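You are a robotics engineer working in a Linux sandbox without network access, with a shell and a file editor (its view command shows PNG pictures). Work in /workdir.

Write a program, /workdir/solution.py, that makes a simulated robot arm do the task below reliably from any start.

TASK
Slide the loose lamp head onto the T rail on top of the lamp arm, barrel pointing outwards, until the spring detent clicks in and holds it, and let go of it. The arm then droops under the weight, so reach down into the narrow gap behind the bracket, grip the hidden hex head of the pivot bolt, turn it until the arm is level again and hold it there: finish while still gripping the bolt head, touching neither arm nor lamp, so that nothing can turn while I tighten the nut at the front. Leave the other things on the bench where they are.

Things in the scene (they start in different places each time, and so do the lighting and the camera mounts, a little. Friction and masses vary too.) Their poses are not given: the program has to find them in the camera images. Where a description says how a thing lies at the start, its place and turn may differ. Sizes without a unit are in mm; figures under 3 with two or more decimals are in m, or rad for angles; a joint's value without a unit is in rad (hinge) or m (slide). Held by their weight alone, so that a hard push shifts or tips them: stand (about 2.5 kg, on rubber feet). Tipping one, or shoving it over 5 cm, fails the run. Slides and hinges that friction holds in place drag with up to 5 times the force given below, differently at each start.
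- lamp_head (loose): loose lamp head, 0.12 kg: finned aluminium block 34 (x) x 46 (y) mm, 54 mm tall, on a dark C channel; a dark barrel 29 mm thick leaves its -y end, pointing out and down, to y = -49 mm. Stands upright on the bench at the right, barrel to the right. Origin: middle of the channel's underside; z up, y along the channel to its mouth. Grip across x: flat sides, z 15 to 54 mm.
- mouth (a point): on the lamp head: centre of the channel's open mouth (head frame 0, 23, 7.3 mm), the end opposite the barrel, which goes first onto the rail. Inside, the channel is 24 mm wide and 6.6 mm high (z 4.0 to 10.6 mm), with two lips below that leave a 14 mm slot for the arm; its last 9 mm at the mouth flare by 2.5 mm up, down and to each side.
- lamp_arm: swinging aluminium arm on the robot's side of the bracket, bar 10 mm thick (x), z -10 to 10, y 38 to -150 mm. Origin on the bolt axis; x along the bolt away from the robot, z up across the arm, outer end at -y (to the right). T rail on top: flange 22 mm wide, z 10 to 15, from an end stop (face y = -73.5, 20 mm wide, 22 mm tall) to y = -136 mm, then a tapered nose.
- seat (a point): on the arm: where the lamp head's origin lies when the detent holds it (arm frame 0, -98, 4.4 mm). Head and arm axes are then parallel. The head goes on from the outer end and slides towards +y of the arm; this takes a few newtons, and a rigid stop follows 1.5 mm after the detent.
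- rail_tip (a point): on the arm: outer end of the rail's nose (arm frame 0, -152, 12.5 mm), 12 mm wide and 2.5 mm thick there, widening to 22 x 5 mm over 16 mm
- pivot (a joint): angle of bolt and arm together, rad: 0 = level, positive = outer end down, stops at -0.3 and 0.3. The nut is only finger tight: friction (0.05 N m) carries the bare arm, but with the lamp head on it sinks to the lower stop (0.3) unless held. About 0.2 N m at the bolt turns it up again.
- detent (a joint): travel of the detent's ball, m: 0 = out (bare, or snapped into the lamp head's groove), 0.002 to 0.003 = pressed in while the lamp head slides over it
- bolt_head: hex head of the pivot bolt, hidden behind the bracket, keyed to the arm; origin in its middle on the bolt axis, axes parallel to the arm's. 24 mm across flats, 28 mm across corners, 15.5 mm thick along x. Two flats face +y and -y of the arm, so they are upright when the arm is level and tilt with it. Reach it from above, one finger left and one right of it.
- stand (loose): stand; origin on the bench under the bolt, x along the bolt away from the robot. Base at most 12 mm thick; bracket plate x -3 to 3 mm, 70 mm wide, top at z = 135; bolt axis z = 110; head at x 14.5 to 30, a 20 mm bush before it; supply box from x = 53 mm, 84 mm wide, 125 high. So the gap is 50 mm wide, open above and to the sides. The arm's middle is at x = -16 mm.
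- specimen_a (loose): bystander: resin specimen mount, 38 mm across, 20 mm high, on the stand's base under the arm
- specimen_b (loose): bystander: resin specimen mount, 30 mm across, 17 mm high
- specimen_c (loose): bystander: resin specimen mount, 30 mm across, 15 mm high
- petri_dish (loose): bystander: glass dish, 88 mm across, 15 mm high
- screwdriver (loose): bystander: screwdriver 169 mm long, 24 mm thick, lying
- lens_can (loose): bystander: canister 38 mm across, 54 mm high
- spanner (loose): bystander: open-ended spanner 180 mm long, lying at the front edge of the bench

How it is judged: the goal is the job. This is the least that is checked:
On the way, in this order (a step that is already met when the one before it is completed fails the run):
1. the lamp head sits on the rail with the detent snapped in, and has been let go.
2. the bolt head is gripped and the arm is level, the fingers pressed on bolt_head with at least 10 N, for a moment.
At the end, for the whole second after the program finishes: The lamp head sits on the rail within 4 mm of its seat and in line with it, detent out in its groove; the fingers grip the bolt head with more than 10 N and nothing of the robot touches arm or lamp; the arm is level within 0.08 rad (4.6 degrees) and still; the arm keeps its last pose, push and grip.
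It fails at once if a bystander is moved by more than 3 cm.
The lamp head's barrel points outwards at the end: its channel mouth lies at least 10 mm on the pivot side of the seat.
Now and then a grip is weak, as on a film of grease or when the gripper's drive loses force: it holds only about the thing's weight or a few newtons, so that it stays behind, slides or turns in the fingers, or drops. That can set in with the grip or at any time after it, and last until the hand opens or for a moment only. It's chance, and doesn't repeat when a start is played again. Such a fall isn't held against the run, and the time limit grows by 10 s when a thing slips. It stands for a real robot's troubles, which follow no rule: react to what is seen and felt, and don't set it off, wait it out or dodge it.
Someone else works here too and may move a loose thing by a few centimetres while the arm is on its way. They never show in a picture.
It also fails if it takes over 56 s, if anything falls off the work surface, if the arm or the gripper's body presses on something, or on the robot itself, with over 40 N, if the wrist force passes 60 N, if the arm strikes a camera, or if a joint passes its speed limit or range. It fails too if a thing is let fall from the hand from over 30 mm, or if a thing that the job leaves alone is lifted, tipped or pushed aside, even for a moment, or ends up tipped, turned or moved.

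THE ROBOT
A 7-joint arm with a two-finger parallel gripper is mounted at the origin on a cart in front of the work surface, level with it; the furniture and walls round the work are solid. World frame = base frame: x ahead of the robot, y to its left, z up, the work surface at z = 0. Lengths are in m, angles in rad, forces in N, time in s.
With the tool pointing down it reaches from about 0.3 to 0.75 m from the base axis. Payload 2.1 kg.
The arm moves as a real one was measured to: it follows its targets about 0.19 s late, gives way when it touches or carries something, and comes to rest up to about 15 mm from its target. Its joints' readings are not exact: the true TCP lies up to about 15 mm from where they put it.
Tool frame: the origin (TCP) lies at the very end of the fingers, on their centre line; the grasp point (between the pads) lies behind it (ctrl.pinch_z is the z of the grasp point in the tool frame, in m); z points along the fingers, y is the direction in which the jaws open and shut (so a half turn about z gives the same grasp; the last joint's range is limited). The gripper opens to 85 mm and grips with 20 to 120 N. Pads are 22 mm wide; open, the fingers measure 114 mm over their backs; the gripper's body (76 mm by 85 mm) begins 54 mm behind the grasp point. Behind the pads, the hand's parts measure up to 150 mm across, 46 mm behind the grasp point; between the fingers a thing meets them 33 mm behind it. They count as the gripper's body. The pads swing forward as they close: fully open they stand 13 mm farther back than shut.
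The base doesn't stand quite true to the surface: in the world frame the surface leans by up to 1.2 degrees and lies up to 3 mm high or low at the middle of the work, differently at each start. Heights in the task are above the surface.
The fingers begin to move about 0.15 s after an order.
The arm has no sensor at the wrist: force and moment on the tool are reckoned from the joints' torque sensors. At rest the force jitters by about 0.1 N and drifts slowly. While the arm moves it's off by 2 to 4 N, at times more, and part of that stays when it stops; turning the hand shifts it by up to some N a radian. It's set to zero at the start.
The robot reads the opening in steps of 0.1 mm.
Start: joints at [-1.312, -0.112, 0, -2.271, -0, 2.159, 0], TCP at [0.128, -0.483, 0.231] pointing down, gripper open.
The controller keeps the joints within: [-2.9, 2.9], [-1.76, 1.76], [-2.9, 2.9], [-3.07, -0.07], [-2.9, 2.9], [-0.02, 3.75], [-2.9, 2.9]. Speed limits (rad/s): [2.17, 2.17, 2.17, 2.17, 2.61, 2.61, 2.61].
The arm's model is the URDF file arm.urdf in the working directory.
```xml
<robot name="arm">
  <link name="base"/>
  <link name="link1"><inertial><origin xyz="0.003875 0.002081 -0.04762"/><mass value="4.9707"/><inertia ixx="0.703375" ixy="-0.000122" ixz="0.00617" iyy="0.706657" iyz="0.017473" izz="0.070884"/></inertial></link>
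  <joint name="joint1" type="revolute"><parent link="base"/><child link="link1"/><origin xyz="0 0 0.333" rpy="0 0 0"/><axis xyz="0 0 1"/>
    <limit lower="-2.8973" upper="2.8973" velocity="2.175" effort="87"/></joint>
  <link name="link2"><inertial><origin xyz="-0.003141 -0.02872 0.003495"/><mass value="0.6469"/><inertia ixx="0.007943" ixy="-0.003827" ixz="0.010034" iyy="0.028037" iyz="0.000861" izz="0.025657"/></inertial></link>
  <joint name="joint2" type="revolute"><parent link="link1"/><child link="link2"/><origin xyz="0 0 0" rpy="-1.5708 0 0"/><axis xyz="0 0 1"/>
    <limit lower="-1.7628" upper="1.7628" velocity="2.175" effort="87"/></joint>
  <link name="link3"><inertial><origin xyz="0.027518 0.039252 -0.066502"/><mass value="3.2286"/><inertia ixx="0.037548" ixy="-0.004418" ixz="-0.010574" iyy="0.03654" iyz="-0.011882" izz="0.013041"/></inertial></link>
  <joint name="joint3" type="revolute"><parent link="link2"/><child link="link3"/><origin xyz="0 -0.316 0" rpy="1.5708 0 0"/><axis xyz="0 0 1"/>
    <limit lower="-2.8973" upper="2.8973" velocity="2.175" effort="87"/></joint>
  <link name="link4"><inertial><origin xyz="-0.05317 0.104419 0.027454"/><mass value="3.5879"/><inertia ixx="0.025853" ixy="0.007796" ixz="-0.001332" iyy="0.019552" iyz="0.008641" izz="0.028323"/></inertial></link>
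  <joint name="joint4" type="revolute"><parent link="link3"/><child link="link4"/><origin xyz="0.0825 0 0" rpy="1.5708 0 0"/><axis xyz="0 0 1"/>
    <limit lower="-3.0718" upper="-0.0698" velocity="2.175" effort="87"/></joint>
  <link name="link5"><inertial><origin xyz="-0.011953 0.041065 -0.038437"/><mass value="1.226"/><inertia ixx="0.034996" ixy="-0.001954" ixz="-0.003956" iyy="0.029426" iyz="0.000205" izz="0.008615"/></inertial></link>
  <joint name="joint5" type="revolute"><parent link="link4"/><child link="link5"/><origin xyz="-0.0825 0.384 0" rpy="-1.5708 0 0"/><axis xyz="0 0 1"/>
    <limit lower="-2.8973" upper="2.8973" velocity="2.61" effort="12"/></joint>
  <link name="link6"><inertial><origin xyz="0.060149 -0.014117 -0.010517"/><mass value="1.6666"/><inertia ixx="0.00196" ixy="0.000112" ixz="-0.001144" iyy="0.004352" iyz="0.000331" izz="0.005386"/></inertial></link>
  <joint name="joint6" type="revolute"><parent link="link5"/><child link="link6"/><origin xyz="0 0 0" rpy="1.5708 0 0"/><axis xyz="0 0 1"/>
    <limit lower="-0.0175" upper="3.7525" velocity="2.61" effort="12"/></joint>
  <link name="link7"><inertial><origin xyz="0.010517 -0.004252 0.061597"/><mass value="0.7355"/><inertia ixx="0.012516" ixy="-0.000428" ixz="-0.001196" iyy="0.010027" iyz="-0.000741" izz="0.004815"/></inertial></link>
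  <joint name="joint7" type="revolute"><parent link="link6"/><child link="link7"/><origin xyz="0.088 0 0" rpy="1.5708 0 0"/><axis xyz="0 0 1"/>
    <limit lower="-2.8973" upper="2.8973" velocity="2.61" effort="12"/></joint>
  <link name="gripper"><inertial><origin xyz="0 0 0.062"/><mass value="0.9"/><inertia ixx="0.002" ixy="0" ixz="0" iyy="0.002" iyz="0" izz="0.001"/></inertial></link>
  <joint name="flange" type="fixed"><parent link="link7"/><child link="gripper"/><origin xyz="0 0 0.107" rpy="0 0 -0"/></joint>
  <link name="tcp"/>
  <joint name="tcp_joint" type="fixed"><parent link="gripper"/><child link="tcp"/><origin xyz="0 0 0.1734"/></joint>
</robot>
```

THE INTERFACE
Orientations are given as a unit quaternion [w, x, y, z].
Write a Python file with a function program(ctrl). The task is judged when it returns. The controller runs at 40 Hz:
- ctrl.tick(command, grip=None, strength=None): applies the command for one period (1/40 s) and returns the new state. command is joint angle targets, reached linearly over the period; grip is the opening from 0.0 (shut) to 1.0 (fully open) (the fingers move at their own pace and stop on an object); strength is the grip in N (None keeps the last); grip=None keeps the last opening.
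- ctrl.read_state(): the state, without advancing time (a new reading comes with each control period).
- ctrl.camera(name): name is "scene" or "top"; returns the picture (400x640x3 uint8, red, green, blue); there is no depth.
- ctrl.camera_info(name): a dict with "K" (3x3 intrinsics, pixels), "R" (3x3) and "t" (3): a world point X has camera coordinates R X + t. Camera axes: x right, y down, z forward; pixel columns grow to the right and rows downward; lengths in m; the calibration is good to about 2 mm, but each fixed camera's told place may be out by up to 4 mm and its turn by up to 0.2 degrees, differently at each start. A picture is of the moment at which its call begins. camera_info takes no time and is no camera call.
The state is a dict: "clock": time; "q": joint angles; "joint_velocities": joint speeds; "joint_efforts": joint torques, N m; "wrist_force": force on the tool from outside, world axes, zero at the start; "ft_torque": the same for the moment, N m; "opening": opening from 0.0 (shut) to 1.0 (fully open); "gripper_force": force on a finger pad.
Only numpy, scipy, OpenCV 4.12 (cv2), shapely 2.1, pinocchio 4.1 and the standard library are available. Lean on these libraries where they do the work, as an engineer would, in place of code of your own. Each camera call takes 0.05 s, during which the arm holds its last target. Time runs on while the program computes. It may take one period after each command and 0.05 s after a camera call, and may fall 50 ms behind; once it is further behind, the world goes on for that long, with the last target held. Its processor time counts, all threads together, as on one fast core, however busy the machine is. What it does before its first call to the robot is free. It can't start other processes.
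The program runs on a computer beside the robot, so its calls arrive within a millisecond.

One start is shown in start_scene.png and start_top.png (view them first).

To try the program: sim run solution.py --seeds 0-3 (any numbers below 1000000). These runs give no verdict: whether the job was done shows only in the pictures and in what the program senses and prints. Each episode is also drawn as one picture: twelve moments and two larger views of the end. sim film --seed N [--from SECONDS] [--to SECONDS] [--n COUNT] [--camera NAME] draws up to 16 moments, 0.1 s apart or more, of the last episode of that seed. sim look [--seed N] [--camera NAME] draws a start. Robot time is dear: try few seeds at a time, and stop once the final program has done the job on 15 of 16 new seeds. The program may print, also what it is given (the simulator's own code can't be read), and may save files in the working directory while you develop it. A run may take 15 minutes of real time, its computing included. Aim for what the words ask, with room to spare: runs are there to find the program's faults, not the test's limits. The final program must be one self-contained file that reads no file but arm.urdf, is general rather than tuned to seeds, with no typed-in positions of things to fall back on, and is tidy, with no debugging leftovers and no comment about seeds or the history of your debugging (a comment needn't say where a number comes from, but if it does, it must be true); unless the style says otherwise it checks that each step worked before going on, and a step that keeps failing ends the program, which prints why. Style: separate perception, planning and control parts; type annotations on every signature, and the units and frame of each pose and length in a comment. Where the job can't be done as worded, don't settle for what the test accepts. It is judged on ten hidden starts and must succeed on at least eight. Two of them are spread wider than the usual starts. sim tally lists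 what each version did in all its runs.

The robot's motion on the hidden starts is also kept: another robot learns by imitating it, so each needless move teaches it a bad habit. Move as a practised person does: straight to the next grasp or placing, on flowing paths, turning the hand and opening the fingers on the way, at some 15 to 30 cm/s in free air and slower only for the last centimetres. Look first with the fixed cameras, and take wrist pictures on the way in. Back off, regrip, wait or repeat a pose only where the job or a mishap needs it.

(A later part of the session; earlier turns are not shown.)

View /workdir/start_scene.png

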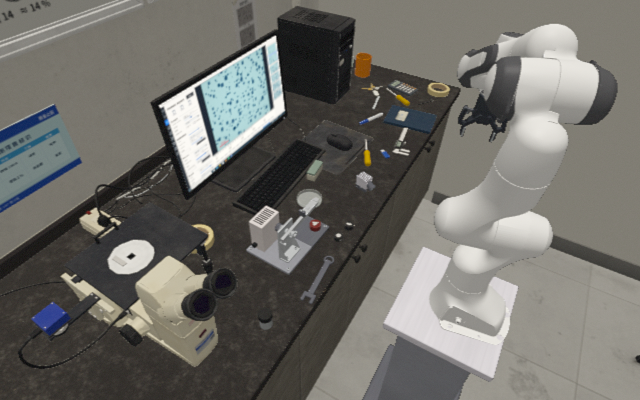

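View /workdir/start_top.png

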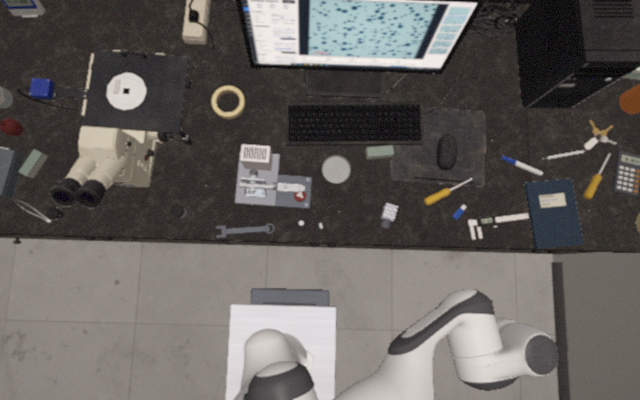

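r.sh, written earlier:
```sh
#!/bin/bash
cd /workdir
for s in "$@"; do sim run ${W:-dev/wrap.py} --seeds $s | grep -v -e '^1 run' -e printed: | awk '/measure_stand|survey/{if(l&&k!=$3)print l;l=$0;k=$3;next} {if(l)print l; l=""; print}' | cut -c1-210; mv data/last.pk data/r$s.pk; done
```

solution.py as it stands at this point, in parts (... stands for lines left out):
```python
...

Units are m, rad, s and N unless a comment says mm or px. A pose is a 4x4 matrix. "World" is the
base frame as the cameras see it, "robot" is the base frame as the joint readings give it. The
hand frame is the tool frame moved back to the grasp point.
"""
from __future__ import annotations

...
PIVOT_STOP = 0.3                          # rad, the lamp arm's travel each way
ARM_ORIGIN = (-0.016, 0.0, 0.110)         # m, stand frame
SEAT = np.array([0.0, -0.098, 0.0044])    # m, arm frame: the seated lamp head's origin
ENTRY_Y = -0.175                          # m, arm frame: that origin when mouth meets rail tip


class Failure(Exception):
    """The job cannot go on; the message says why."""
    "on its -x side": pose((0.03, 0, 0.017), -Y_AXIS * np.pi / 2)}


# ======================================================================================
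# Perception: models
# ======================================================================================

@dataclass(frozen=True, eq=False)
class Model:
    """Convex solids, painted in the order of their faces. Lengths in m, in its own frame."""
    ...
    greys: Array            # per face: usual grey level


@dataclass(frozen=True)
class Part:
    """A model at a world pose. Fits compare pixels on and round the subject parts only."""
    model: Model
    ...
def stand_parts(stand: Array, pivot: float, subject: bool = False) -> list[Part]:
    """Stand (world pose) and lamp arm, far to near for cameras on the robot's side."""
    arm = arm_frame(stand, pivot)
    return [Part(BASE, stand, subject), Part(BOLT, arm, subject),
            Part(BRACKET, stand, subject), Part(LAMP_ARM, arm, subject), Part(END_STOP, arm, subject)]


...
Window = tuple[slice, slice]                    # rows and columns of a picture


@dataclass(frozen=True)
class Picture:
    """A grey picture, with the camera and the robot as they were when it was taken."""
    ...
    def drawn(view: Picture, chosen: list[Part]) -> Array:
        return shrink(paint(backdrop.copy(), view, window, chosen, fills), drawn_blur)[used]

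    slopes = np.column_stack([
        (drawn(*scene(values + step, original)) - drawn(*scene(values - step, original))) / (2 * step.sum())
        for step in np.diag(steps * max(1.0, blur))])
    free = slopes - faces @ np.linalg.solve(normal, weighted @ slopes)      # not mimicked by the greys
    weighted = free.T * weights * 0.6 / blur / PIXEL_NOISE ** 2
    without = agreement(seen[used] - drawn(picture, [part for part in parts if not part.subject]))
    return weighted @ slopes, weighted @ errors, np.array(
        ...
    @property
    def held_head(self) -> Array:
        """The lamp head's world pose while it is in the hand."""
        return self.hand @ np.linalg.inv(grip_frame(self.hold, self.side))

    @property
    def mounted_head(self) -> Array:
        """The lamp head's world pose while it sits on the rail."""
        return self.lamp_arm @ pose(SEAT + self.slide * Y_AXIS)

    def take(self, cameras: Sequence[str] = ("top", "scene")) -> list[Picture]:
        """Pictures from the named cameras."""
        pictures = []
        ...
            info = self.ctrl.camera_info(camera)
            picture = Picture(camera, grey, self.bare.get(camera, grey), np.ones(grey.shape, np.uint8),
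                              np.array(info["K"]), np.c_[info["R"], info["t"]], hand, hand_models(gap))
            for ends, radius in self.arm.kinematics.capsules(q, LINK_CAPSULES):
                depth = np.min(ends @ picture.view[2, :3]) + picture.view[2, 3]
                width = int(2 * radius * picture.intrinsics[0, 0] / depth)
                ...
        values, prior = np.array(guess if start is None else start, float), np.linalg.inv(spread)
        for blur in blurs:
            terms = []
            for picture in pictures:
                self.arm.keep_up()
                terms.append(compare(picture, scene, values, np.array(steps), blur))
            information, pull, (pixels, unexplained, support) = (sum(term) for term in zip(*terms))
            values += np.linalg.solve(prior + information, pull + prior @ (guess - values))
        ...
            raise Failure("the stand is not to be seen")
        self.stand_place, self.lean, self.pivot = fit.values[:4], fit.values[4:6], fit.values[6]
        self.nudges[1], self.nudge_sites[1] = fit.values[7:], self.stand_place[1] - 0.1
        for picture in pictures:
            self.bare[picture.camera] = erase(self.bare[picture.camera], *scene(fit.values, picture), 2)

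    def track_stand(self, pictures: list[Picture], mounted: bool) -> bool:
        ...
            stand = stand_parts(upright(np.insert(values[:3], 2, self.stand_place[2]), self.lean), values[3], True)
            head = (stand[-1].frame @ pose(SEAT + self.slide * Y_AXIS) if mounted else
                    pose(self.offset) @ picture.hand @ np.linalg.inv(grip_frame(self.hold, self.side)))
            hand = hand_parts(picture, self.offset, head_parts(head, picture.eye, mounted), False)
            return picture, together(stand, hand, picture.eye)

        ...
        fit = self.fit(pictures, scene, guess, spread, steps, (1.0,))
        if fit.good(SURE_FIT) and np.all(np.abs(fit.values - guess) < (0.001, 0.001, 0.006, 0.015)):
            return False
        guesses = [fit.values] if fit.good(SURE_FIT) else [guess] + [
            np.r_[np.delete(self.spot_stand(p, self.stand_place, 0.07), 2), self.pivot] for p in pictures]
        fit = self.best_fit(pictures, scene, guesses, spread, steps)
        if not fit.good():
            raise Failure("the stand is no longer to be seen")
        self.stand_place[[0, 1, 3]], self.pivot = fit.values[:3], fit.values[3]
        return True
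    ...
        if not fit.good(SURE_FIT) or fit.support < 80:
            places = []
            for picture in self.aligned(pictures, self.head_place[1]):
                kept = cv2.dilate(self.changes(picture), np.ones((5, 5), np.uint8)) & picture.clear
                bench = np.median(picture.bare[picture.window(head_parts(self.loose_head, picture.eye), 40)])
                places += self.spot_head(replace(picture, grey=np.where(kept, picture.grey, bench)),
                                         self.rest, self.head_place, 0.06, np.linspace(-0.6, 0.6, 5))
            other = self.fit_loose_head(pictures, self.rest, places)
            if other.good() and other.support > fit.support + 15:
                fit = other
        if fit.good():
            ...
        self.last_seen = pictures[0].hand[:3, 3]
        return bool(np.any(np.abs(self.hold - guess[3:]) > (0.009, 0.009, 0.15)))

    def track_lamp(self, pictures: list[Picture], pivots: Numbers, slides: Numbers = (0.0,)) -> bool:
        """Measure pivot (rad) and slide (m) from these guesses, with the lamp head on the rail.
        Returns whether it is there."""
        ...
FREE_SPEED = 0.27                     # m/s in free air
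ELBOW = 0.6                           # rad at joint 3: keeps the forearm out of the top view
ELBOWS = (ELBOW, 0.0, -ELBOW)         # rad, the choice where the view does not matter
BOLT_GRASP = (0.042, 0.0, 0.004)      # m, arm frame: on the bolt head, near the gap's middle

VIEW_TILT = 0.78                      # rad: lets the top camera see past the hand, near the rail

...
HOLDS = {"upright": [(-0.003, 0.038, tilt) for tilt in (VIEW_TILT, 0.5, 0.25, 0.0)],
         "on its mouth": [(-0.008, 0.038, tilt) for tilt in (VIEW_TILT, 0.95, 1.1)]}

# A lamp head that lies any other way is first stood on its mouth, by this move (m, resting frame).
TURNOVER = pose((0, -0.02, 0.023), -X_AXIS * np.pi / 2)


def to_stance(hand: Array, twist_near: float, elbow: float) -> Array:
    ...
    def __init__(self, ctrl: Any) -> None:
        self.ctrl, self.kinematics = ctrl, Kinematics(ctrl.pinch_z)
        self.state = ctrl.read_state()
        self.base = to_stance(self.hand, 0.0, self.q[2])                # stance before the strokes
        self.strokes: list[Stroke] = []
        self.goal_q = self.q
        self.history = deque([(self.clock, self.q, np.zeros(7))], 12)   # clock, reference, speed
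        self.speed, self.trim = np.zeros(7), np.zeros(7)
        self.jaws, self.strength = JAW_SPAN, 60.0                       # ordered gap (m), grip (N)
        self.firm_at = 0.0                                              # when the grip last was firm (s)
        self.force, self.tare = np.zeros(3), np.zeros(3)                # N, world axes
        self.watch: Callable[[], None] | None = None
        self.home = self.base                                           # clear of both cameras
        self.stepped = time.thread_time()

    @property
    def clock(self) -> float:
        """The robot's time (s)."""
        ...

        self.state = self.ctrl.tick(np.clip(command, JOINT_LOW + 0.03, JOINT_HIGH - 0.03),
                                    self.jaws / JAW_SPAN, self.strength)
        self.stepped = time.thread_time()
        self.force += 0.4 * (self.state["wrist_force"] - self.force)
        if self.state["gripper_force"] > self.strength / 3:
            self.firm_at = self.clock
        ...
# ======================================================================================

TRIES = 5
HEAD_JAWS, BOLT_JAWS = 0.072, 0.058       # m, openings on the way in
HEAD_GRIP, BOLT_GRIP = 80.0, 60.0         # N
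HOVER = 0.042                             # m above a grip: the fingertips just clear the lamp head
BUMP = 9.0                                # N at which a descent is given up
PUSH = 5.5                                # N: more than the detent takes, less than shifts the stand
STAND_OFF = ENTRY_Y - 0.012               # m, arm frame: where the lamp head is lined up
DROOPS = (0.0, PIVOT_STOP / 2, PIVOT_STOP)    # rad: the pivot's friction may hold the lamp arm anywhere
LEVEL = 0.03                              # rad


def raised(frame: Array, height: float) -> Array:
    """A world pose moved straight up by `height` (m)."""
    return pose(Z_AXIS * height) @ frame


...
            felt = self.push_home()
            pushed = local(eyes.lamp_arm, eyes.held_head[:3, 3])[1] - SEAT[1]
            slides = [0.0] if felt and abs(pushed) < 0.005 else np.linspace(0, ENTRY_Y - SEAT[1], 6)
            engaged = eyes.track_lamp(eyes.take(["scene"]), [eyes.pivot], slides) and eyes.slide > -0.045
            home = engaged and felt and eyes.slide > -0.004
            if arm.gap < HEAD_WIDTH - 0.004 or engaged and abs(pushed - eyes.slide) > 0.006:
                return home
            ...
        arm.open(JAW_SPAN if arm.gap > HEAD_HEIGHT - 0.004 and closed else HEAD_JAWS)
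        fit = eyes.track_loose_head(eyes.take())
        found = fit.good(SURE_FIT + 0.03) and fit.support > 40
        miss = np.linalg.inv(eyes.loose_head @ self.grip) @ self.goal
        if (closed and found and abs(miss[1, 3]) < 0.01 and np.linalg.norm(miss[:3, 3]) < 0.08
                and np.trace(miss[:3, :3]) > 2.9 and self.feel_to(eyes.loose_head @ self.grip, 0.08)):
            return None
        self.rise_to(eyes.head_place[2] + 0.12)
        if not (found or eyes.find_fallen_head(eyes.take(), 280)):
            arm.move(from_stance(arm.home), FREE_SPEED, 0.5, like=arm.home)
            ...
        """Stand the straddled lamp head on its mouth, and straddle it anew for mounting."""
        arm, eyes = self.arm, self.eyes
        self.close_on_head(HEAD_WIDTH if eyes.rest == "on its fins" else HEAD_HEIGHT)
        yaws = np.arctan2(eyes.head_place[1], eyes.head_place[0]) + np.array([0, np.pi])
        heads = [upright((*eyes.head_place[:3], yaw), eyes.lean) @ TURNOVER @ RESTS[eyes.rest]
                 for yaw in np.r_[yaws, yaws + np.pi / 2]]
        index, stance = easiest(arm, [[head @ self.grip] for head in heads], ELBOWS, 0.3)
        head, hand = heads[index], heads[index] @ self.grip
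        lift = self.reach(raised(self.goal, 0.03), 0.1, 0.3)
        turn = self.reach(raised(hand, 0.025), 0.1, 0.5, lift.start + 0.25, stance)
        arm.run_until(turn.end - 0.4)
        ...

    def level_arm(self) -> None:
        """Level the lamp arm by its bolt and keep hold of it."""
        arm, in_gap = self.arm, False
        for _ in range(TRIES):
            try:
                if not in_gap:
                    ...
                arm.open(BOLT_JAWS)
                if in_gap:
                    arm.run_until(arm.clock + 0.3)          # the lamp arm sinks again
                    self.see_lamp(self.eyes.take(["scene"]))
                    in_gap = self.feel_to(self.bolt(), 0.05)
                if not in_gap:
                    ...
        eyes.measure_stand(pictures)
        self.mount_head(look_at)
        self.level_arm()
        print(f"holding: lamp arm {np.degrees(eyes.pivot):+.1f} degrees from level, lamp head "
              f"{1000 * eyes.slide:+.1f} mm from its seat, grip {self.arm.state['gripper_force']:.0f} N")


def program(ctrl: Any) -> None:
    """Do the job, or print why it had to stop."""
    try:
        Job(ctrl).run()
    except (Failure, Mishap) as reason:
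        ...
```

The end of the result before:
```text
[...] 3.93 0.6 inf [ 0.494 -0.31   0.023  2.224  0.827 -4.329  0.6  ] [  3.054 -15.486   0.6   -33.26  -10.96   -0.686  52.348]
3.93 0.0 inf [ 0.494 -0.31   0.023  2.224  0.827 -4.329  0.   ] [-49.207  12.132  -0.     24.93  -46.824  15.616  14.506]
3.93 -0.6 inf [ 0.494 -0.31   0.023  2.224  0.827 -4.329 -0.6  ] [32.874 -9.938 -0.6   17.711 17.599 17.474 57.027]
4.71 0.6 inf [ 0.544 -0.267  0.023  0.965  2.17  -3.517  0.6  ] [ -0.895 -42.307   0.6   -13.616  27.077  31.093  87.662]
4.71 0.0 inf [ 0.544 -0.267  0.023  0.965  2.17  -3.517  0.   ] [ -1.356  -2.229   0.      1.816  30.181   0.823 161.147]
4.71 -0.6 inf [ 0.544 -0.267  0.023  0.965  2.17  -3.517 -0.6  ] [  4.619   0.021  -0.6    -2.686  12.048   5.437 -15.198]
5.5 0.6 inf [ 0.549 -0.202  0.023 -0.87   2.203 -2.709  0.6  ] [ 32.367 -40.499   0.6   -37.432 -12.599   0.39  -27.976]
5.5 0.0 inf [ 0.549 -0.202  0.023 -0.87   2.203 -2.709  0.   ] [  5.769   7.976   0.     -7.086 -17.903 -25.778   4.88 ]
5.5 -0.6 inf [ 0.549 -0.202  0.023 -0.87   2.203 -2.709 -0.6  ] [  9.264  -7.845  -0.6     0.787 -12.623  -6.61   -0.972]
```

```bash
cd /workdir && cat > /tmp/p4.py <<'E'
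import sys,time;sys.path.insert(0,'.')
import solution as sol,pickle,numpy as np
np.set_printoptions(suppress=True,linewidth=170,precision=3)
st=pickle.load(open('data/s0.pkl','rb'))['state']
class C:
    pinch_z=-.0187
    def read_state(s):return st
LA=sol.arm_frame(sol.upright([.53,.18,0,0],[0,0]),0)
for x,y in((.48,-.25),(.45,-.1),(.54,-.15)):
  for rest in ('on its fins','on its +x side','on its -x side'):
    o=[];t0=time.time()
    for yaw in np.arange(-3,3.1,.75):
        a=sol.Arm(C())
        L=sol.upright([x,y,0,yaw],[0,0])
        try:hand,stance=sol.choose_turnover(a,L)
        except sol.Failure:o.append('--');continue
        a.move(hand,.2,.4,like=stance);a.base=a.goal;a.strokes=[]
        grip=np.linalg.inv(L@sol.RESTS[rest])@hand
        heads=[sol.upright((x,y,0,yaw+d),[0,0])@sol.TURNOVER@sol.RESTS[rest] for d in np.arange(8)*np.pi/4]
        gs=[sol.grip_frame(sol.HOLDS['on its mouth'][0],k) for k in(-1,1)]
        try:
            i,s=sol.easiest(a,[(h@grip,h@g,sol.on_rail(LA,sol.ENTRY_Y)@g) for h in heads for g in gs],sol.ELBOWS);o.append('ok%d'%(i//2))
        except sol.Failure:o.append('xx')
    print(x,y,rest,*o,round((time.time()-t0)/9,2))
E
python /tmp/p4.py
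```

```text
0.48 -0.25 on its fins ok3 -- -- ok4 ok7 ok6 ok2 ok1 ok0 0.14
0.48 -0.25 on its +x side ok3 -- -- ok7 ok6 ok5 ok5 ok2 ok3 0.1
0.48 -0.25 on its -x side ok0 -- -- ok5 ok6 ok5 ok2 ok2 ok1 0.1
0.45 -0.1 on its fins ok4 -- -- ok5 ok4 ok3 ok2 ok1 ok4 0.1
0.45 -0.1 on its +x side ok3 -- -- ok0 ok7 ok6 ok5 ok4 ok3 0.09
0.45 -0.1 on its -x side ok0 -- -- ok5 ok5 ok4 ok3 ok2 ok1 0.09
0.54 -0.15 on its fins ok4 -- -- ok5 ok0 ok3 ok2 ok1 ok0 0.14
0.54 -0.15 on its +x side ok3 -- -- ok0 ok7 ok6 ok5 ok4 ok3 0.1
0.54 -0.15 on its -x side ok0 -- -- ok4 ok5 ok4 xx ok2 ok1 0.1
```

```bash
cd /workdir && cat > /tmp/e.py <<'E'
exec(open('dev/ed.py').read())
rep('''@dataclass(frozen=True)
class Stroke:''','''def choose_put_down(arm: Arm, place: Array, rest: str, grip: Array,
                    lamp_arm: Array) -> tuple[Array, Array]:
    """World pose of the lamp head after its TURNOVER at `place` (x, y, z, yaw; world), turned so
    that it can be gripped for mounting; and the stance that puts it there with this grip."""
    heads = [upright(place + (0, 0, 0, turn), (0, 0)) @ TURNOVER @ RESTS[rest]
             for turn in ALL_TURNS[::3]]
    grips = [grip_frame(HOLDS["on its mouth"][0], side) for side in (-1, 1)]
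    tours = [(head @ grip, head @ then, on_rail(lamp_arm, ENTRY_Y) @ then)
             for head in heads for then in grips]
    index, stance = easiest(arm, tours, ELBOWS)
    return heads[index // len(grips)], stance


@dataclass(frozen=True)
class Stroke:''')
sec('''        yaws = np.arctan2(eyes.head_place[1], eyes.head_place[0])''','''        lift = self.reach(raised(self.goal, 0.03), 0.1, 0.3)''','''        head, stance = choose_put_down(arm, eyes.head_place, eyes.rest, self.grip, eyes.lamp_arm)
        hand = head @ self.grip
''')
sec('''    def track_lamp(self''','''

# ======================================================================================
# Planning''','''    def fit_lamp(self, pictures: list[Picture], pivots: Numbers, slides: Numbers, seat: Array) -> Fit:
        """Fit pivot (rad) and slide (m) from these guesses, with the lamp head on the line that
        runs along the rail through `seat` (m, arm frame)."""
        def scene(values: Array, picture: Picture) -> tuple[Picture, list[Part]]:
            stand = stand_parts(self.stand, values[0])
            stand[-2:] = [replace(part, subject=True) for part in stand[-2:]]
            head = head_parts(stand[-1].frame @ pose(seat + values[1] * Y_AXIS), picture.eye)
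            hand = hand_parts(picture, self.offset, head, False)
            return picture, together(stand, hand, picture.eye)

        return self.best_fit(self.aligned(pictures, self.stand_place[1]), scene,
                             [np.array([pivot, slide]) for pivot in pivots for slide in slides],
                             variances(0.15, 0.01), [0.01, 0.001])

    def track_lamp(self, pictures: list[Picture], pivots: Numbers, slides: Numbers = (0.0,),
                   doubtful: bool = False) -> bool:
        """Measure pivot (rad) and slide (m) from these guesses, with the lamp head on the rail.
        Returns whether it is there and, if that is `doubtful`, not just riding on top of it."""
        fit = self.fit_lamp(pictures, pivots, slides, SEAT)
        if not fit.good():
            return False
        if doubtful and not fit.good(SURE_FIT):
            riding = self.fit_lamp(pictures, pivots, fit.values[1:], np.r_[SEAT[:2], RAIL_TOP])
            if riding.good(fit.misfit):
                return False
        self.pivot, self.slide = fit.values
        return True
''')
rep('''ENTRY_Y = -0.175                          # m, arm frame: that origin when mouth meets rail tip
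''','''ENTRY_Y = -0.175                          # m, arm frame: that origin when mouth meets rail tip
RAIL_TOP = 0.015                          # m, arm frame z
''')
rep('''            engaged = eyes.track_lamp(eyes.take(["scene"]), [eyes.pivot], slides) and eyes.slide > -0.045
''','''            seen = eyes.track_lamp(eyes.take(["scene"]), [eyes.pivot], slides, doubtful=True)
            engaged = seen and eyes.slide > -0.045
''')
save()
E
python /tmp/e.py && dev/r.sh 4; echo '{"at":"carry_to_rail","lay":"on its -x side"}' > dev/inject.json; dev/r.sh 10 | grep -v -e track_ -e fit_loose
```

```text
seed 4: ran (25.9 s, 1.07 s of it while the program computed)
  peaks (forces smoothed over 0.04 s; joint_speed as a share of its limit): {'wrist_N': 9.25, 'joint_speed': 0.62}
     0.10- 0.10 survey            mis 0.08 sup 446 [ 0.5137 -0.2557 -0.002  -0.0671  0.0022 -0.0082] d [-0.0003  0.0011 -0.002  -0.0671  0.0022 -0.0082]
     0.88- 1.07 measure_stand     mis 0.08 sup 5958 [ 0.5546  0.1569 -0.0045 -0.1252 -0.0017  0.0113 -0.0156  0.0024 -0.0065] d [ 0.0008  0.0009 -0.0045 -0.0252 -0.0017  0.0113 -0.0156  0.0003  0.0017]
     2.55- 2.62 fit_loose_head    mis 0.09 sup 406 [ 0.513  -0.2558 -0.0637] d [ 0.0001 -0.0001  0.0007]
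     2.62- 2.75 track_fingers     mis 0.10 sup 138 [ 0.0011  0.0087 -0.0025] d [ 0.0011  0.0087 -0.0025]
     3.00- 3.08 fit_loose_head    mis 0.10 sup 386 [ 0.5128 -0.2556 -0.0712] d [-0.      0.0002 -0.0017]
     3.08- 3.23 track_fingers     mis 0.10 sup 144 [ 0.0012  0.0081 -0.0027] d [ 0.0001 -0.0006 -0.0002]
    the grip on the lamp head has gone weak; going for a new grip
     6.05- 6.05 fit_loose_head    mis 0.07 sup 427 [ 0.5268 -0.2603 -0.2568] d [ 0.0006 -0.0001 -0.0168]
     7.34- 7.44 fit_loose_head    mis 0.07 sup 434 [ 0.527  -0.2602 -0.2539] d [0.0001 0.     0.0032]
     7.44- 7.54 track_fingers     mis 0.09 sup 142 [ 0.0006  0.0085 -0.0022] d [-0.0005  0.0004  0.0005]
     7.79- 7.89 fit_loose_head    mis 0.07 sup 421 [ 0.5269 -0.2602 -0.2558] d [0.     0.0001 0.0022]
     7.89- 7.97 track_fingers     mis 0.09 sup 139 [ 0.0003  0.0081 -0.0018] d [-0.0003 -0.0004  0.0005]
    10.62-10.82 track_held_head   mis 0.12 sup 459 [-0.0009  0.0078 -0.0019 -0.0036  0.0389  0.7791] d [-0.0012 -0.0002 -0.0001 -0.0005 -0.0007 -0.0008]
    10.97-11.17 track_held_head   mis 0.11 sup 495 [-0.0006  0.0069 -0.0031 -0.0032  0.0388  0.7891] d [ 0.0004 -0.0009 -0.0012  0.0004 -0.      0.01  ]
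    INJECT {'at': 'push_home', 'offset': [0, 0, -0.009], 'settle': 1} 11.29
    14.22-14.22 fit_lamp          mis 0.16 sup 295 [ 0.0036 -0.0055] d [ 0.0278 -0.0001]
    14.22-14.22 fit_lamp          mis 0.13 sup 340 [0.0142 0.0017] d [0.004  0.0012]
    the lamp head did not go onto the rail; lining it up again
    16.18-16.38 track_held_head   mis 0.13 sup 491 [-0.0001  0.0066 -0.0059 -0.003   0.0381  0.79  ] d [ 0.0004 -0.0003  0.0062  0.0002 -0.0007  0.0009]
    16.38-16.38 track_stand       mis 0.08 sup 5778 [ 0.5545  0.1567 -0.1245  0.0133] d [ 0.     -0.0001  0.0006  0.0016]
    16.77-16.98 track_held_head   mis 0.12 sup 490 [-0.0006  0.0072 -0.0043 -0.003   0.0381  0.7952] d [-0.0004  0.0006  0.0016  0.     -0.0001  0.0052]
    19.60-19.60 fit_lamp          mis 0.10 sup 338 [0.0258 0.0004] d [0.0017 0.0011]
    20.32-20.38 fit_lamp          mis 0.09 sup 411 [ 0.024 -0.   ] d [-0.0008  0.0004]
    21.65-21.70 fit_lamp          mis 0.09 sup 438 [0.0216 0.0005] d [0.0019 0.0007]
    21.80-21.90 track_stand       mis 0.09 sup 2883 [ 0.5545  0.1567 -0.1195  0.0263] d [ 0.      0.0004 -0.0044 -0.0058]
    22.05-22.10 fit_lamp          mis 0.09 sup 437 [0.027  0.0004] d [0.0021 0.0007]
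    22.10-22.18 track_fingers     mis 0.15 sup 53 [-0.0019  0.0074 -0.0053] d [-0.0002  0.001  -0.    ]
    24.23-24.23 fit_lamp          mis 0.09 sup 533 [0.0272 0.0018] d [-0.0018  0.0001]
    holding: lamp arm +1.6 degrees from level, lamp head +1.8 mm from its seat, grip 60 N
seed 4 drawn, picture: /workdir/pics/film_46_4.png
seed 10: ran (41.69 s, 2.07 s of it while the program computed)
  peaks (forces smoothed over 0.04 s; joint_speed as a share of its limit): {'wrist_N': 8.17, 'joint_speed': 0.64}
     0.10- 0.10 survey            mis 0.08 sup 443 [ 0.4672 -0.2273  0.0023  0.2397  0.0012  0.0016] d [ 0.0001  0.003   0.0023 -0.0221  0.0012  0.0016]
     0.87- 1.07 measure_stand     mis 0.06 sup 6241 [ 0.5278  0.1644  0.0013 -0.1054  0.0079  0.0118 -0.0691  0.0007 -0.0001] d [-0.0015  0.0018  0.0013 -0.0054  0.0079  0.0118 -0.0691 -0.0005 -0.0017]
    INJECT {'at': 'carry_to_rail', 'lay': 'on its -x side'} 4.34
    laid; going for a new grip
    35.68-35.68 fit_lamp          mis 0.09 sup 406 [-0.0478  0.0017] d [ 0.0005 -0.0002]
    36.41-36.46 fit_lamp          mis 0.07 sup 466 [-0.0425  0.001 ] d [ 0.003  -0.0002]
    37.71-37.76 fit_lamp          mis 0.07 sup 497 [-0.0482  0.0011] d [0.0011 0.    ]
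    39.96-39.96 fit_lamp          mis 0.08 sup 584 [0.0079 0.0021] d [-0.0007  0.0006]
    holding: lamp arm +0.5 degrees from level, lamp head +2.1 mm from its seat, grip 60 N
seed 10 drawn, picture: /workdir/pics/film_47_10.png
```

```bash
cd /workdir && rm dev/inject.json && awk 'length>100{print FILENAME":"FNR": "length": "$0}' solution.py; python - <<'E'
import ast,re
s=open('solution.py').read();t=ast.parse(s)
for n in ast.walk(t):
    if isinstance(n,ast.FunctionDef):
        if n.returns is None: print('noret',n.name)
        for a in n.args.args+([n.args.vararg] if n.args.vararg else []):
            if a.annotation is None and a.arg!='self': print('noann',n.name,a.arg)
        names=[x.id for x in ast.walk(n) if isinstance(x,ast.Name) and isinstance(x.ctx,ast.Load)]
        for a in n.args.args:
            if a.arg!='self' and a.arg not in names: print('unused arg',n.name,a.arg)
        for x in ast.walk(n):
            if isinstance(x,ast.Name) and isinstance(x.ctx,ast.Store) and x.id not in names and x.id!='_': print('unused var',n.name,x.id)
        if len(re.findall(r'\b'+n.name+r'\b',s))<2: print('unused fn',n.name)
for n in t.body:
    if isinstance(n,ast.Assign):
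        for x in ast.walk(n.targets[0]):
            if isinstance(x,ast.Name) and len(re.findall(r'\b'+x.id+r'\b',s))<2: print('unused const',x.id)
for a in set(re.findall(r'self\.(\w+)',s)):
    if len(re.findall(r'\.'+a+r'\b',s))<2 and 'def '+a not in s: print('attr',a)
E
```

```text
solution.py:219: 102:             Part(BRACKET, stand, subject), Part(LAMP_ARM, arm, subject), Part(END_STOP, arm, subject)]
solution.py:382: 103:     labels = paint(np.zeros((rows * FINE, columns * FINE), np.uint16), picture, window, parts, numbers)
solution.py:413: 108:         (drawn(*scene(values + step, original)) - drawn(*scene(values - step, original))) / (2 * step.sum())
solution.py:415: 103:     free = slopes - faces @ np.linalg.solve(normal, weighted @ slopes)      # not mimicked by the greys
solution.py:524: 103:             picture = Picture(camera, grey, self.bare.get(camera, grey), np.ones(grey.shape, np.uint8),
solution.py:525: 103:                               np.array(info["K"]), np.c_[info["R"], info["t"]], hand, hand_models(gap))
solution.py:529: 108:                 cv2.line(picture.clear, *picture.project(ends + self.offset).astype(int).tolist(), 0, width)
solution.py:550: 101:         return Fit(values, np.linalg.inv(prior + information), unexplained / max(pixels, 1), support)
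solution.py:590: 102:             return picture.nudged(values[4:]), head_parts(upright(values[:4], self.lean), picture.eye)
solution.py:623: 104:             self.bare[picture.camera] = erase(self.bare[picture.camera], *scene(fit.values, picture), 2)
solution.py:629: 115:             stand = stand_parts(upright(np.insert(values[:3], 2, self.stand_place[2]), self.lean), values[3], True)
solution.py:631: 103:                     pose(self.offset) @ picture.hand @ np.linalg.inv(grip_frame(self.hold, self.side)))
solution.py:642: 106:             np.r_[np.delete(self.spot_stand(p, self.stand_place, 0.07), 2), self.pivot] for p in pictures]
solution.py:673: 109:                 bench = np.median(picture.bare[picture.window(head_parts(self.loose_head, picture.eye), 40)])
solution.py:675: 101:                                          self.rest, self.head_place, 0.06, np.linspace(-0.6, 0.6, 5))
solution.py:690: 109:         patches = [patch for patch in patches if np.all(np.abs(patch[1] - BENCH_RIGHT[:3]) < (0.2, 0.45, 1))]
solution.py:713: 101:         """Measure the open hand's offset, if its pads show. `head` is the lamp head's world pose."""
solution.py:739: 101:             head = pose(values[:3]) @ picture.hand @ np.linalg.inv(grip_frame(values[3:], self.side))
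solution.py:759: 102:     def fit_lamp(self, pictures: list[Picture], pivots: Numbers, slides: Numbers, seat: Array) -> Fit:
solution.py:844: 102:         return pin.computeFrameJacobian(self.model, self.data, q, self.frame, pin.LOCAL_WORLD_ALIGNED)
solution.py:889: 102:         for end in (nearest, nearest - np.copysign(2 * np.pi, nearest[5] - stance[5]) * np.eye(7)[5]):
solution.py:944: 106:     hands = [lying @ grip_frame((-0.006, 0.027, tilt), side) for tilt in (0.78, 0.55) for side in (-1, 1)]
solution.py:1014: 105:         self.firm_at = 0.0                                              # when the grip last was firm (s)
solution.py:1165: 101: PUSH = 5.5                                # N: more than the detent takes, less than shifts the stand
solution.py:1167: 104: DROOPS = (0.0, PIVOT_STOP / 2, PIVOT_STOP)    # rad: the pivot's friction may hold the lamp arm anywhere
solution.py:1253: 102:         """The hand pose that puts the held lamp head in line with the rail, at an arm-frame y (m)."""
solution.py:1283: 106:         far = on_rail(eyes.lamp_arm, ENTRY_Y - 0.075) @ grip_frame((*eyes.hold[:2], VIEW_TILT), self.side)
solution.py:1391: 108:             over = self.reach(raised(hand, height), FREE_SPEED, 0.5, like=easiest(arm, [[hand]], ELBOWS)[1])
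solution.py:1410: 102:                 and np.trace(miss[:3, :3]) > 2.9 and self.feel_to(eyes.loose_head @ self.grip, 0.08)):
solution.py:1456: 101:         """Turn the hand over the bracket and reach down until the fingers straddle the bolt head."""
solution.py:1458: 103:         index, stance = easiest(arm, [[bolt_frame(eyes.lamp_arm, 0.09, way)] for way in (False, True)])
solution.py:1522: 105:               f"{1000 * eyes.slide:+.1f} mm from its seat, grip {self.arm.state['gripper_force']:.0f} N")
```

```bash
cd /workdir && cp solution.py dev/v2.py && cat > /tmp/e.py <<'E'
exec(open('dev/ed.py').read())
rep('''    return [Part(BASE, stand, subject), Part(BOLT, arm, subject),
            Part(BRACKET, stand, subject), Part(LAMP_ARM, arm, subject), Part(END_STOP, arm, subject)]''',
'''    return [Part(BASE, stand, subject), Part(BOLT, arm, subject), Part(BRACKET, stand, subject),
            Part(LAMP_ARM, arm, subject), Part(END_STOP, arm, subject)]''')
rep('''    labels = paint(np.zeros((rows * FINE, columns * FINE), np.uint16), picture, window, parts, numbers)
''','''    labels = np.zeros((rows * FINE, columns * FINE), np.uint16)
    paint(labels, picture, window, parts, numbers)
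''')
sec('''    slopes = np.column_stack([
''','''    weighted = free.T''','''    def slope(step: Array) -> Array:
        ahead, behind = scene(values + step, original), scene(values - step, original)
        return (drawn(*ahead) - drawn(*behind)) / (2 * step.sum())

    slopes = np.column_stack([slope(step) for step in np.diag(steps * max(1.0, blur))])
    free = slopes - faces @ np.linalg.solve(normal, weighted @ slopes)    # what greys cannot mimic
''')
sec('''            picture = Picture(camera, grey,''','''            for ends, radius in''','''            picture = Picture(camera, grey, self.bare.get(camera, grey),
                              np.ones(grey.shape, np.uint8), np.array(info["K"]),
                              np.c_[info["R"], info["t"]], hand, hand_models(gap))
''')
rep('''                cv2.line(picture.clear, *picture.project(ends + self.offset).astype(int).tolist(), 0, width)
''','''                pixels = picture.project(ends + self.offset).astype(int).tolist()
                cv2.line(picture.clear, *pixels, 0, width)
''')
rep('''        return Fit(values, np.linalg.inv(prior + information), unexplained / max(pixels, 1), support)
''','''        misfit = unexplained / max(pixels, 1)
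        return Fit(values, np.linalg.inv(prior + information), misfit, support)
''')
rep('''            return picture.nudged(values[4:]), head_parts(upright(values[:4], self.lean), picture.eye)
''','''            head = upright(values[:4], self.lean)
            return picture.nudged(values[4:]), head_parts(head, picture.eye)
''')
rep('''        for picture in pictures:
            self.bare[picture.camera] = erase(self.bare[picture.camera], *scene(fit.values, picture), 2)
''','''        self.bare = {p.camera: erase(self.bare[p.camera], *scene(fit.values, p), 2)
                     for p in pictures}
''')
sec('''            stand = stand_parts(upright(np.insert(values[:3], 2''','''            hand = hand_parts(picture, self.offset, head_parts(head, picture.eye, mounted)''','''            place = np.insert(values[:3], 2, self.stand_place[2])
            stand = stand_parts(upright(place, self.lean), values[3], True)
            head = (stand[-1].frame @ pose(SEAT + self.slide * Y_AXIS) if mounted else
                    self.in_hand(picture.hand, self.offset, self.hold))
''')
rep('''        return self.hand @ np.linalg.inv(grip_frame(self.hold, self.side))
''','''        return self.in_hand(self.arm.hand, self.offset, self.hold)
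''')
rep('''    def take(self, cameras''','''    def in_hand(self, hand: Array, offset: Array, hold: Array) -> Array:
        """The lamp head's world pose for a hand pose (robot frame), offset (m) and hold."""
        return pose(offset) @ hand @ np.linalg.inv(grip_frame(hold, self.side))

    def take(self, cameras''')
rep('''            head = pose(values[:3]) @ picture.hand @ np.linalg.inv(grip_frame(values[3:], self.side))
''','''            head = self.in_hand(picture.hand, values[:3], values[3:])
''')
sec('''        guesses = [fit.values] if fit.good(SURE_FIT) else [guess] + [''','''        fit = self.best_fit(pictures, scene, guesses, spread, steps)''','''        guesses = [fit.values]
        if not fit.good(SURE_FIT):
            places = [self.spot_stand(picture, self.stand_place, 0.07) for picture in pictures]
            guesses = [guess] + [np.r_[np.delete(place, 2), self.pivot] for place in places]
''')
sec('''                kept = cv2.dilate(self.changes(picture)''','''            other = self.fit_loose_head(pictures, self.rest, places)''','''                kept = cv2.dilate(self.changes(picture), np.ones((5, 5), np.uint8)) & picture.clear
                around = picture.window(head_parts(self.loose_head, picture.eye), 40)
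                grey = np.where(kept, picture.grey, np.median(picture.bare[around]))
                places += self.spot_head(replace(picture, grey=grey), self.rest, self.head_place,
                                         0.06, np.linspace(-0.6, 0.6, 5))
''')
rep('''        patches = [patch for patch in patches if np.all(np.abs(patch[1] - BENCH_RIGHT[:3]) < (0.2, 0.45, 1))]
''','''        patches = [(area, point) for area, point in patches
                   if np.all(np.abs(point - BENCH_RIGHT[:3])[:2] < (0.2, 0.45))]
''')
rep('''"""Measure the open hand's offset, if its pads show. `head` is the lamp head's world pose."""''','''"""Measure the open hand's offset, if its pads show, beside the lamp head (world pose)."""''')
rep('''    def fit_lamp(self, pictures: list[Picture], pivots: Numbers, slides: Numbers, seat: Array) -> Fit:''','''    def fit_lamp(self, pictures: list[Picture], pivots: Numbers, slides: Numbers,
                 seat: Array) -> Fit:''')
rep('''        return pin.computeFrameJacobian(self.model, self.data, q, self.frame, pin.LOCAL_WORLD_ALIGNED)''','''        return pin.computeFrameJacobian(self.model, self.data, q, self.frame,
                                        pin.LOCAL_WORLD_ALIGNED)''')
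rep('''        for end in (nearest, nearest - np.copysign(2 * np.pi, nearest[5] - stance[5]) * np.eye(7)[5]):
''','''        full_turn = np.copysign(2 * np.pi, nearest[5] - stance[5]) * np.eye(7)[5]
        for end in (nearest, nearest - full_turn):
''')
rep('''    hands = [lying @ grip_frame((-0.006, 0.027, tilt), side) for tilt in (0.78, 0.55) for side in (-1, 1)]
''','''    hands = [lying @ grip_frame(hold, side) for hold in TURNOVER_HOLDS for side in (-1, 1)]
''')
rep('''# A lamp head that lies any other way is first stood on its mouth, by this move (m, resting frame).
TURNOVER = pose((0, -0.02, 0.023), -X_AXIS * np.pi / 2)
''','''# A lamp head that lies any other way is first stood on its mouth, by this move and with one of
# these holds (m, in its resting frame; see RESTS).
TURNOVER = pose((0, -0.02, 0.023), -X_AXIS * np.pi / 2)
TURNOVER_HOLDS = [(-0.006, 0.027, tilt) for tilt in (0.78, 0.55)]
''')
rep('''BOLT_GRASP = (0.042, 0.0, 0.004)      # m, arm frame: on the bolt head, near the gap's middle

VIEW''','''BOLT_GRASP = (0.042, 0.0, 0.004)      # m, arm frame: on the bolt head, near the gap's middle
VIEW''')
sec('''        self.base = to_stance(self.hand, 0.0, self.q[2])  ''','''        self.stepped = time.thread_time()

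    @property''','''        self.base = to_stance(self.hand, 0.0, self.q[2])    # stance before the strokes
        self.home = self.base                               # out of both cameras' way
        self.strokes: list[Stroke] = []
        self.goal_q = self.q                                # joint angles after the strokes
        self.history = deque([(self.clock, self.q, np.zeros(7))], 12)    # clock, reference, speed
        self.speed = np.zeros(7)                            # the reference's, smoothed (rad/s)
        self.trim = np.zeros(7)                             # integral correction (rad)
        self.jaws, self.strength = JAW_SPAN, 60.0           # ordered gap (m) and grip (N)
        self.firm_at = 0.0                                  # when the grip last was firm (s)
        self.force, self.tare = np.zeros(3), np.zeros(3)    # N, world axes
        self.watch: Callable[[], None] | None = None
''')
sec('''TRIES = 5
''','''

def raised(''','''TRIES = 5
HEAD_JAWS, BOLT_JAWS = 0.072, 0.058     # m, openings on the way in
HEAD_GRIP, BOLT_GRIP = 80.0, 60.0       # N
HOVER = 0.042                           # m above a grip: the fingertips just clear the lamp head
BUMP = 9.0                              # N at which a descent is given up
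PUSH = 5.5                              # N: more than the detent takes, less than shifts the stand
STAND_OFF = ENTRY_Y - 0.012             # m, arm frame: where the lamp head is lined up
LEVEL = 0.03                            # rad that the lamp arm may be off at the end
DROOPS = (0.0, PIVOT_STOP / 2, PIVOT_STOP)    # rad: friction may hold the lamp arm anywhere
''')
rep('''"""The hand pose that puts the held lamp head in line with the rail, at an arm-frame y (m)."""''','''"""The hand pose that lines the held lamp head up with the rail, at an arm-frame y (m)."""''')
rep('''        far = on_rail(eyes.lamp_arm, ENTRY_Y - 0.075) @ grip_frame((*eyes.hold[:2], VIEW_TILT), self.side)
''','''        in_view = grip_frame((*eyes.hold[:2], VIEW_TILT), self.side)
        far = on_rail(eyes.lamp_arm, ENTRY_Y - 0.075) @ in_view
''')
rep('''            over = self.reach(raised(hand, height), FREE_SPEED, 0.5, like=easiest(arm, [[hand]], ELBOWS)[1])
''','''            stance = easiest(arm, [[hand]], ELBOWS)[1]
            over = self.reach(raised(hand, height), FREE_SPEED, 0.5, like=stance)
''')
sec('''        miss = np.linalg.inv(eyes.loose_head @ self.grip) @ self.goal
''','''            return None
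''','''        hand = eyes.loose_head @ self.grip
        miss = np.linalg.inv(hand) @ self.goal
        in_line = (abs(miss[1, 3]) < 0.01 and np.linalg.norm(miss[:3, 3]) < 0.08
                   and np.trace(miss[:3, :3]) > 2.9)
        if closed and found and in_line and self.feel_to(hand, 0.08):
''')
rep('''"""Turn the hand over the bracket and reach down until the fingers straddle the bolt head."""''','''"""Turn the hand over the bracket and reach down to straddle the bolt head."""''')
rep('''        index, stance = easiest(arm, [[bolt_frame(eyes.lamp_arm, 0.09, way)] for way in (False, True)])
''','''        ways = [[bolt_frame(eyes.lamp_arm, 0.09, flipped)] for flipped in (False, True)]
        index, stance = easiest(arm, ways)
''')
sec('''        print(f"holding: lamp arm''','''

def program(''','''        print(f"holding: lamp arm {np.degrees(eyes.pivot):+.1f} degrees from level, "
              f"lamp head {1000 * eyes.slide:+.1f} mm from its seat, "
              f"grip {self.arm.state['gripper_force']:.0f} N")
''')
rep('''self.see_lamp(self.eyes.take(["scene"]))''','''self.see_lamp(eyes.take(["scene"]))''')
rep('''        arm, in_gap = self.arm, False
''','''        arm, eyes, in_gap = self.arm, self.eyes, False
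''')
rep('''hand frame is the tool frame moved back to the grasp point.
''','''hand frame is the tool frame moved back to the grasp point. The stand, arm and lamp head frames
are those of the task; "arm frame" always means the lamp arm's.
''')
save()
E
python /tmp/e.py && awk 'length>100{print FNR": "length": "$0}' solution.py; python -c "import solution" && sim run solution.py --seeds 100-103
```

```text
seed 100: ran (18.94 s, 0.54 s of it while the program computed)
  peaks (forces smoothed over 0.04 s; joint_speed as a share of its limit): {'wrist_N': 9.27, 'joint_speed': 0.62}
  printed:
    the grip on the lamp head has gone weak; going for a new grip
    holding: lamp arm +0.7 degrees from level, lamp head +0.1 mm from its seat, grip 60 N
seed 101: ran (15.81 s, 0.43 s of it while the program computed)
  peaks (forces smoothed over 0.04 s; joint_speed as a share of its limit): {'wrist_N': 8.76, 'joint_speed': 0.62}
  printed:
    holding: lamp arm +1.0 degrees from level, lamp head -0.1 mm from its seat, grip 59 N
seed 102: ran (19.38 s, 1.38 s of it while the program computed)
  peaks (forces smoothed over 0.04 s; joint_speed as a share of its limit): {'wrist_N': 7.73, 'joint_speed': 0.59}; upsets: ['lamp_head was moved 26 mm at 1.8 s']
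  printed:
    holding: lamp arm -0.4 degrees from level, lamp head -0.8 mm from its seat, grip 59 N
seed 103: ran (25.77 s, 1.29 s of it while the program computed)
  peaks (forces smoothed over 0.04 s; joint_speed as a share of its limit): {'wrist_N': 8.7, 'joint_speed': 0.66}; upsets: ['lamp_head was moved 18 mm at 1.5 s']
  printed:
    the lamp head is slipping in the fingers; going for a new grip
    holding: lamp arm +0.5 degrees from level, lamp head +3.9 mm from its seat, grip 60 N
seed 100 drawn, picture: /workdir/pics/film_51_100.png
seed 101 drawn, picture: /workdir/pics/film_51_101.png
seed 102 drawn, picture: /workdir/pics/film_51_102.png
seed 103 drawn, picture: /workdir/pics/film_51_103.png
4 run
```

View /workdir/pics/film_51_103.png

View /workdir/pics/film_51_102.png

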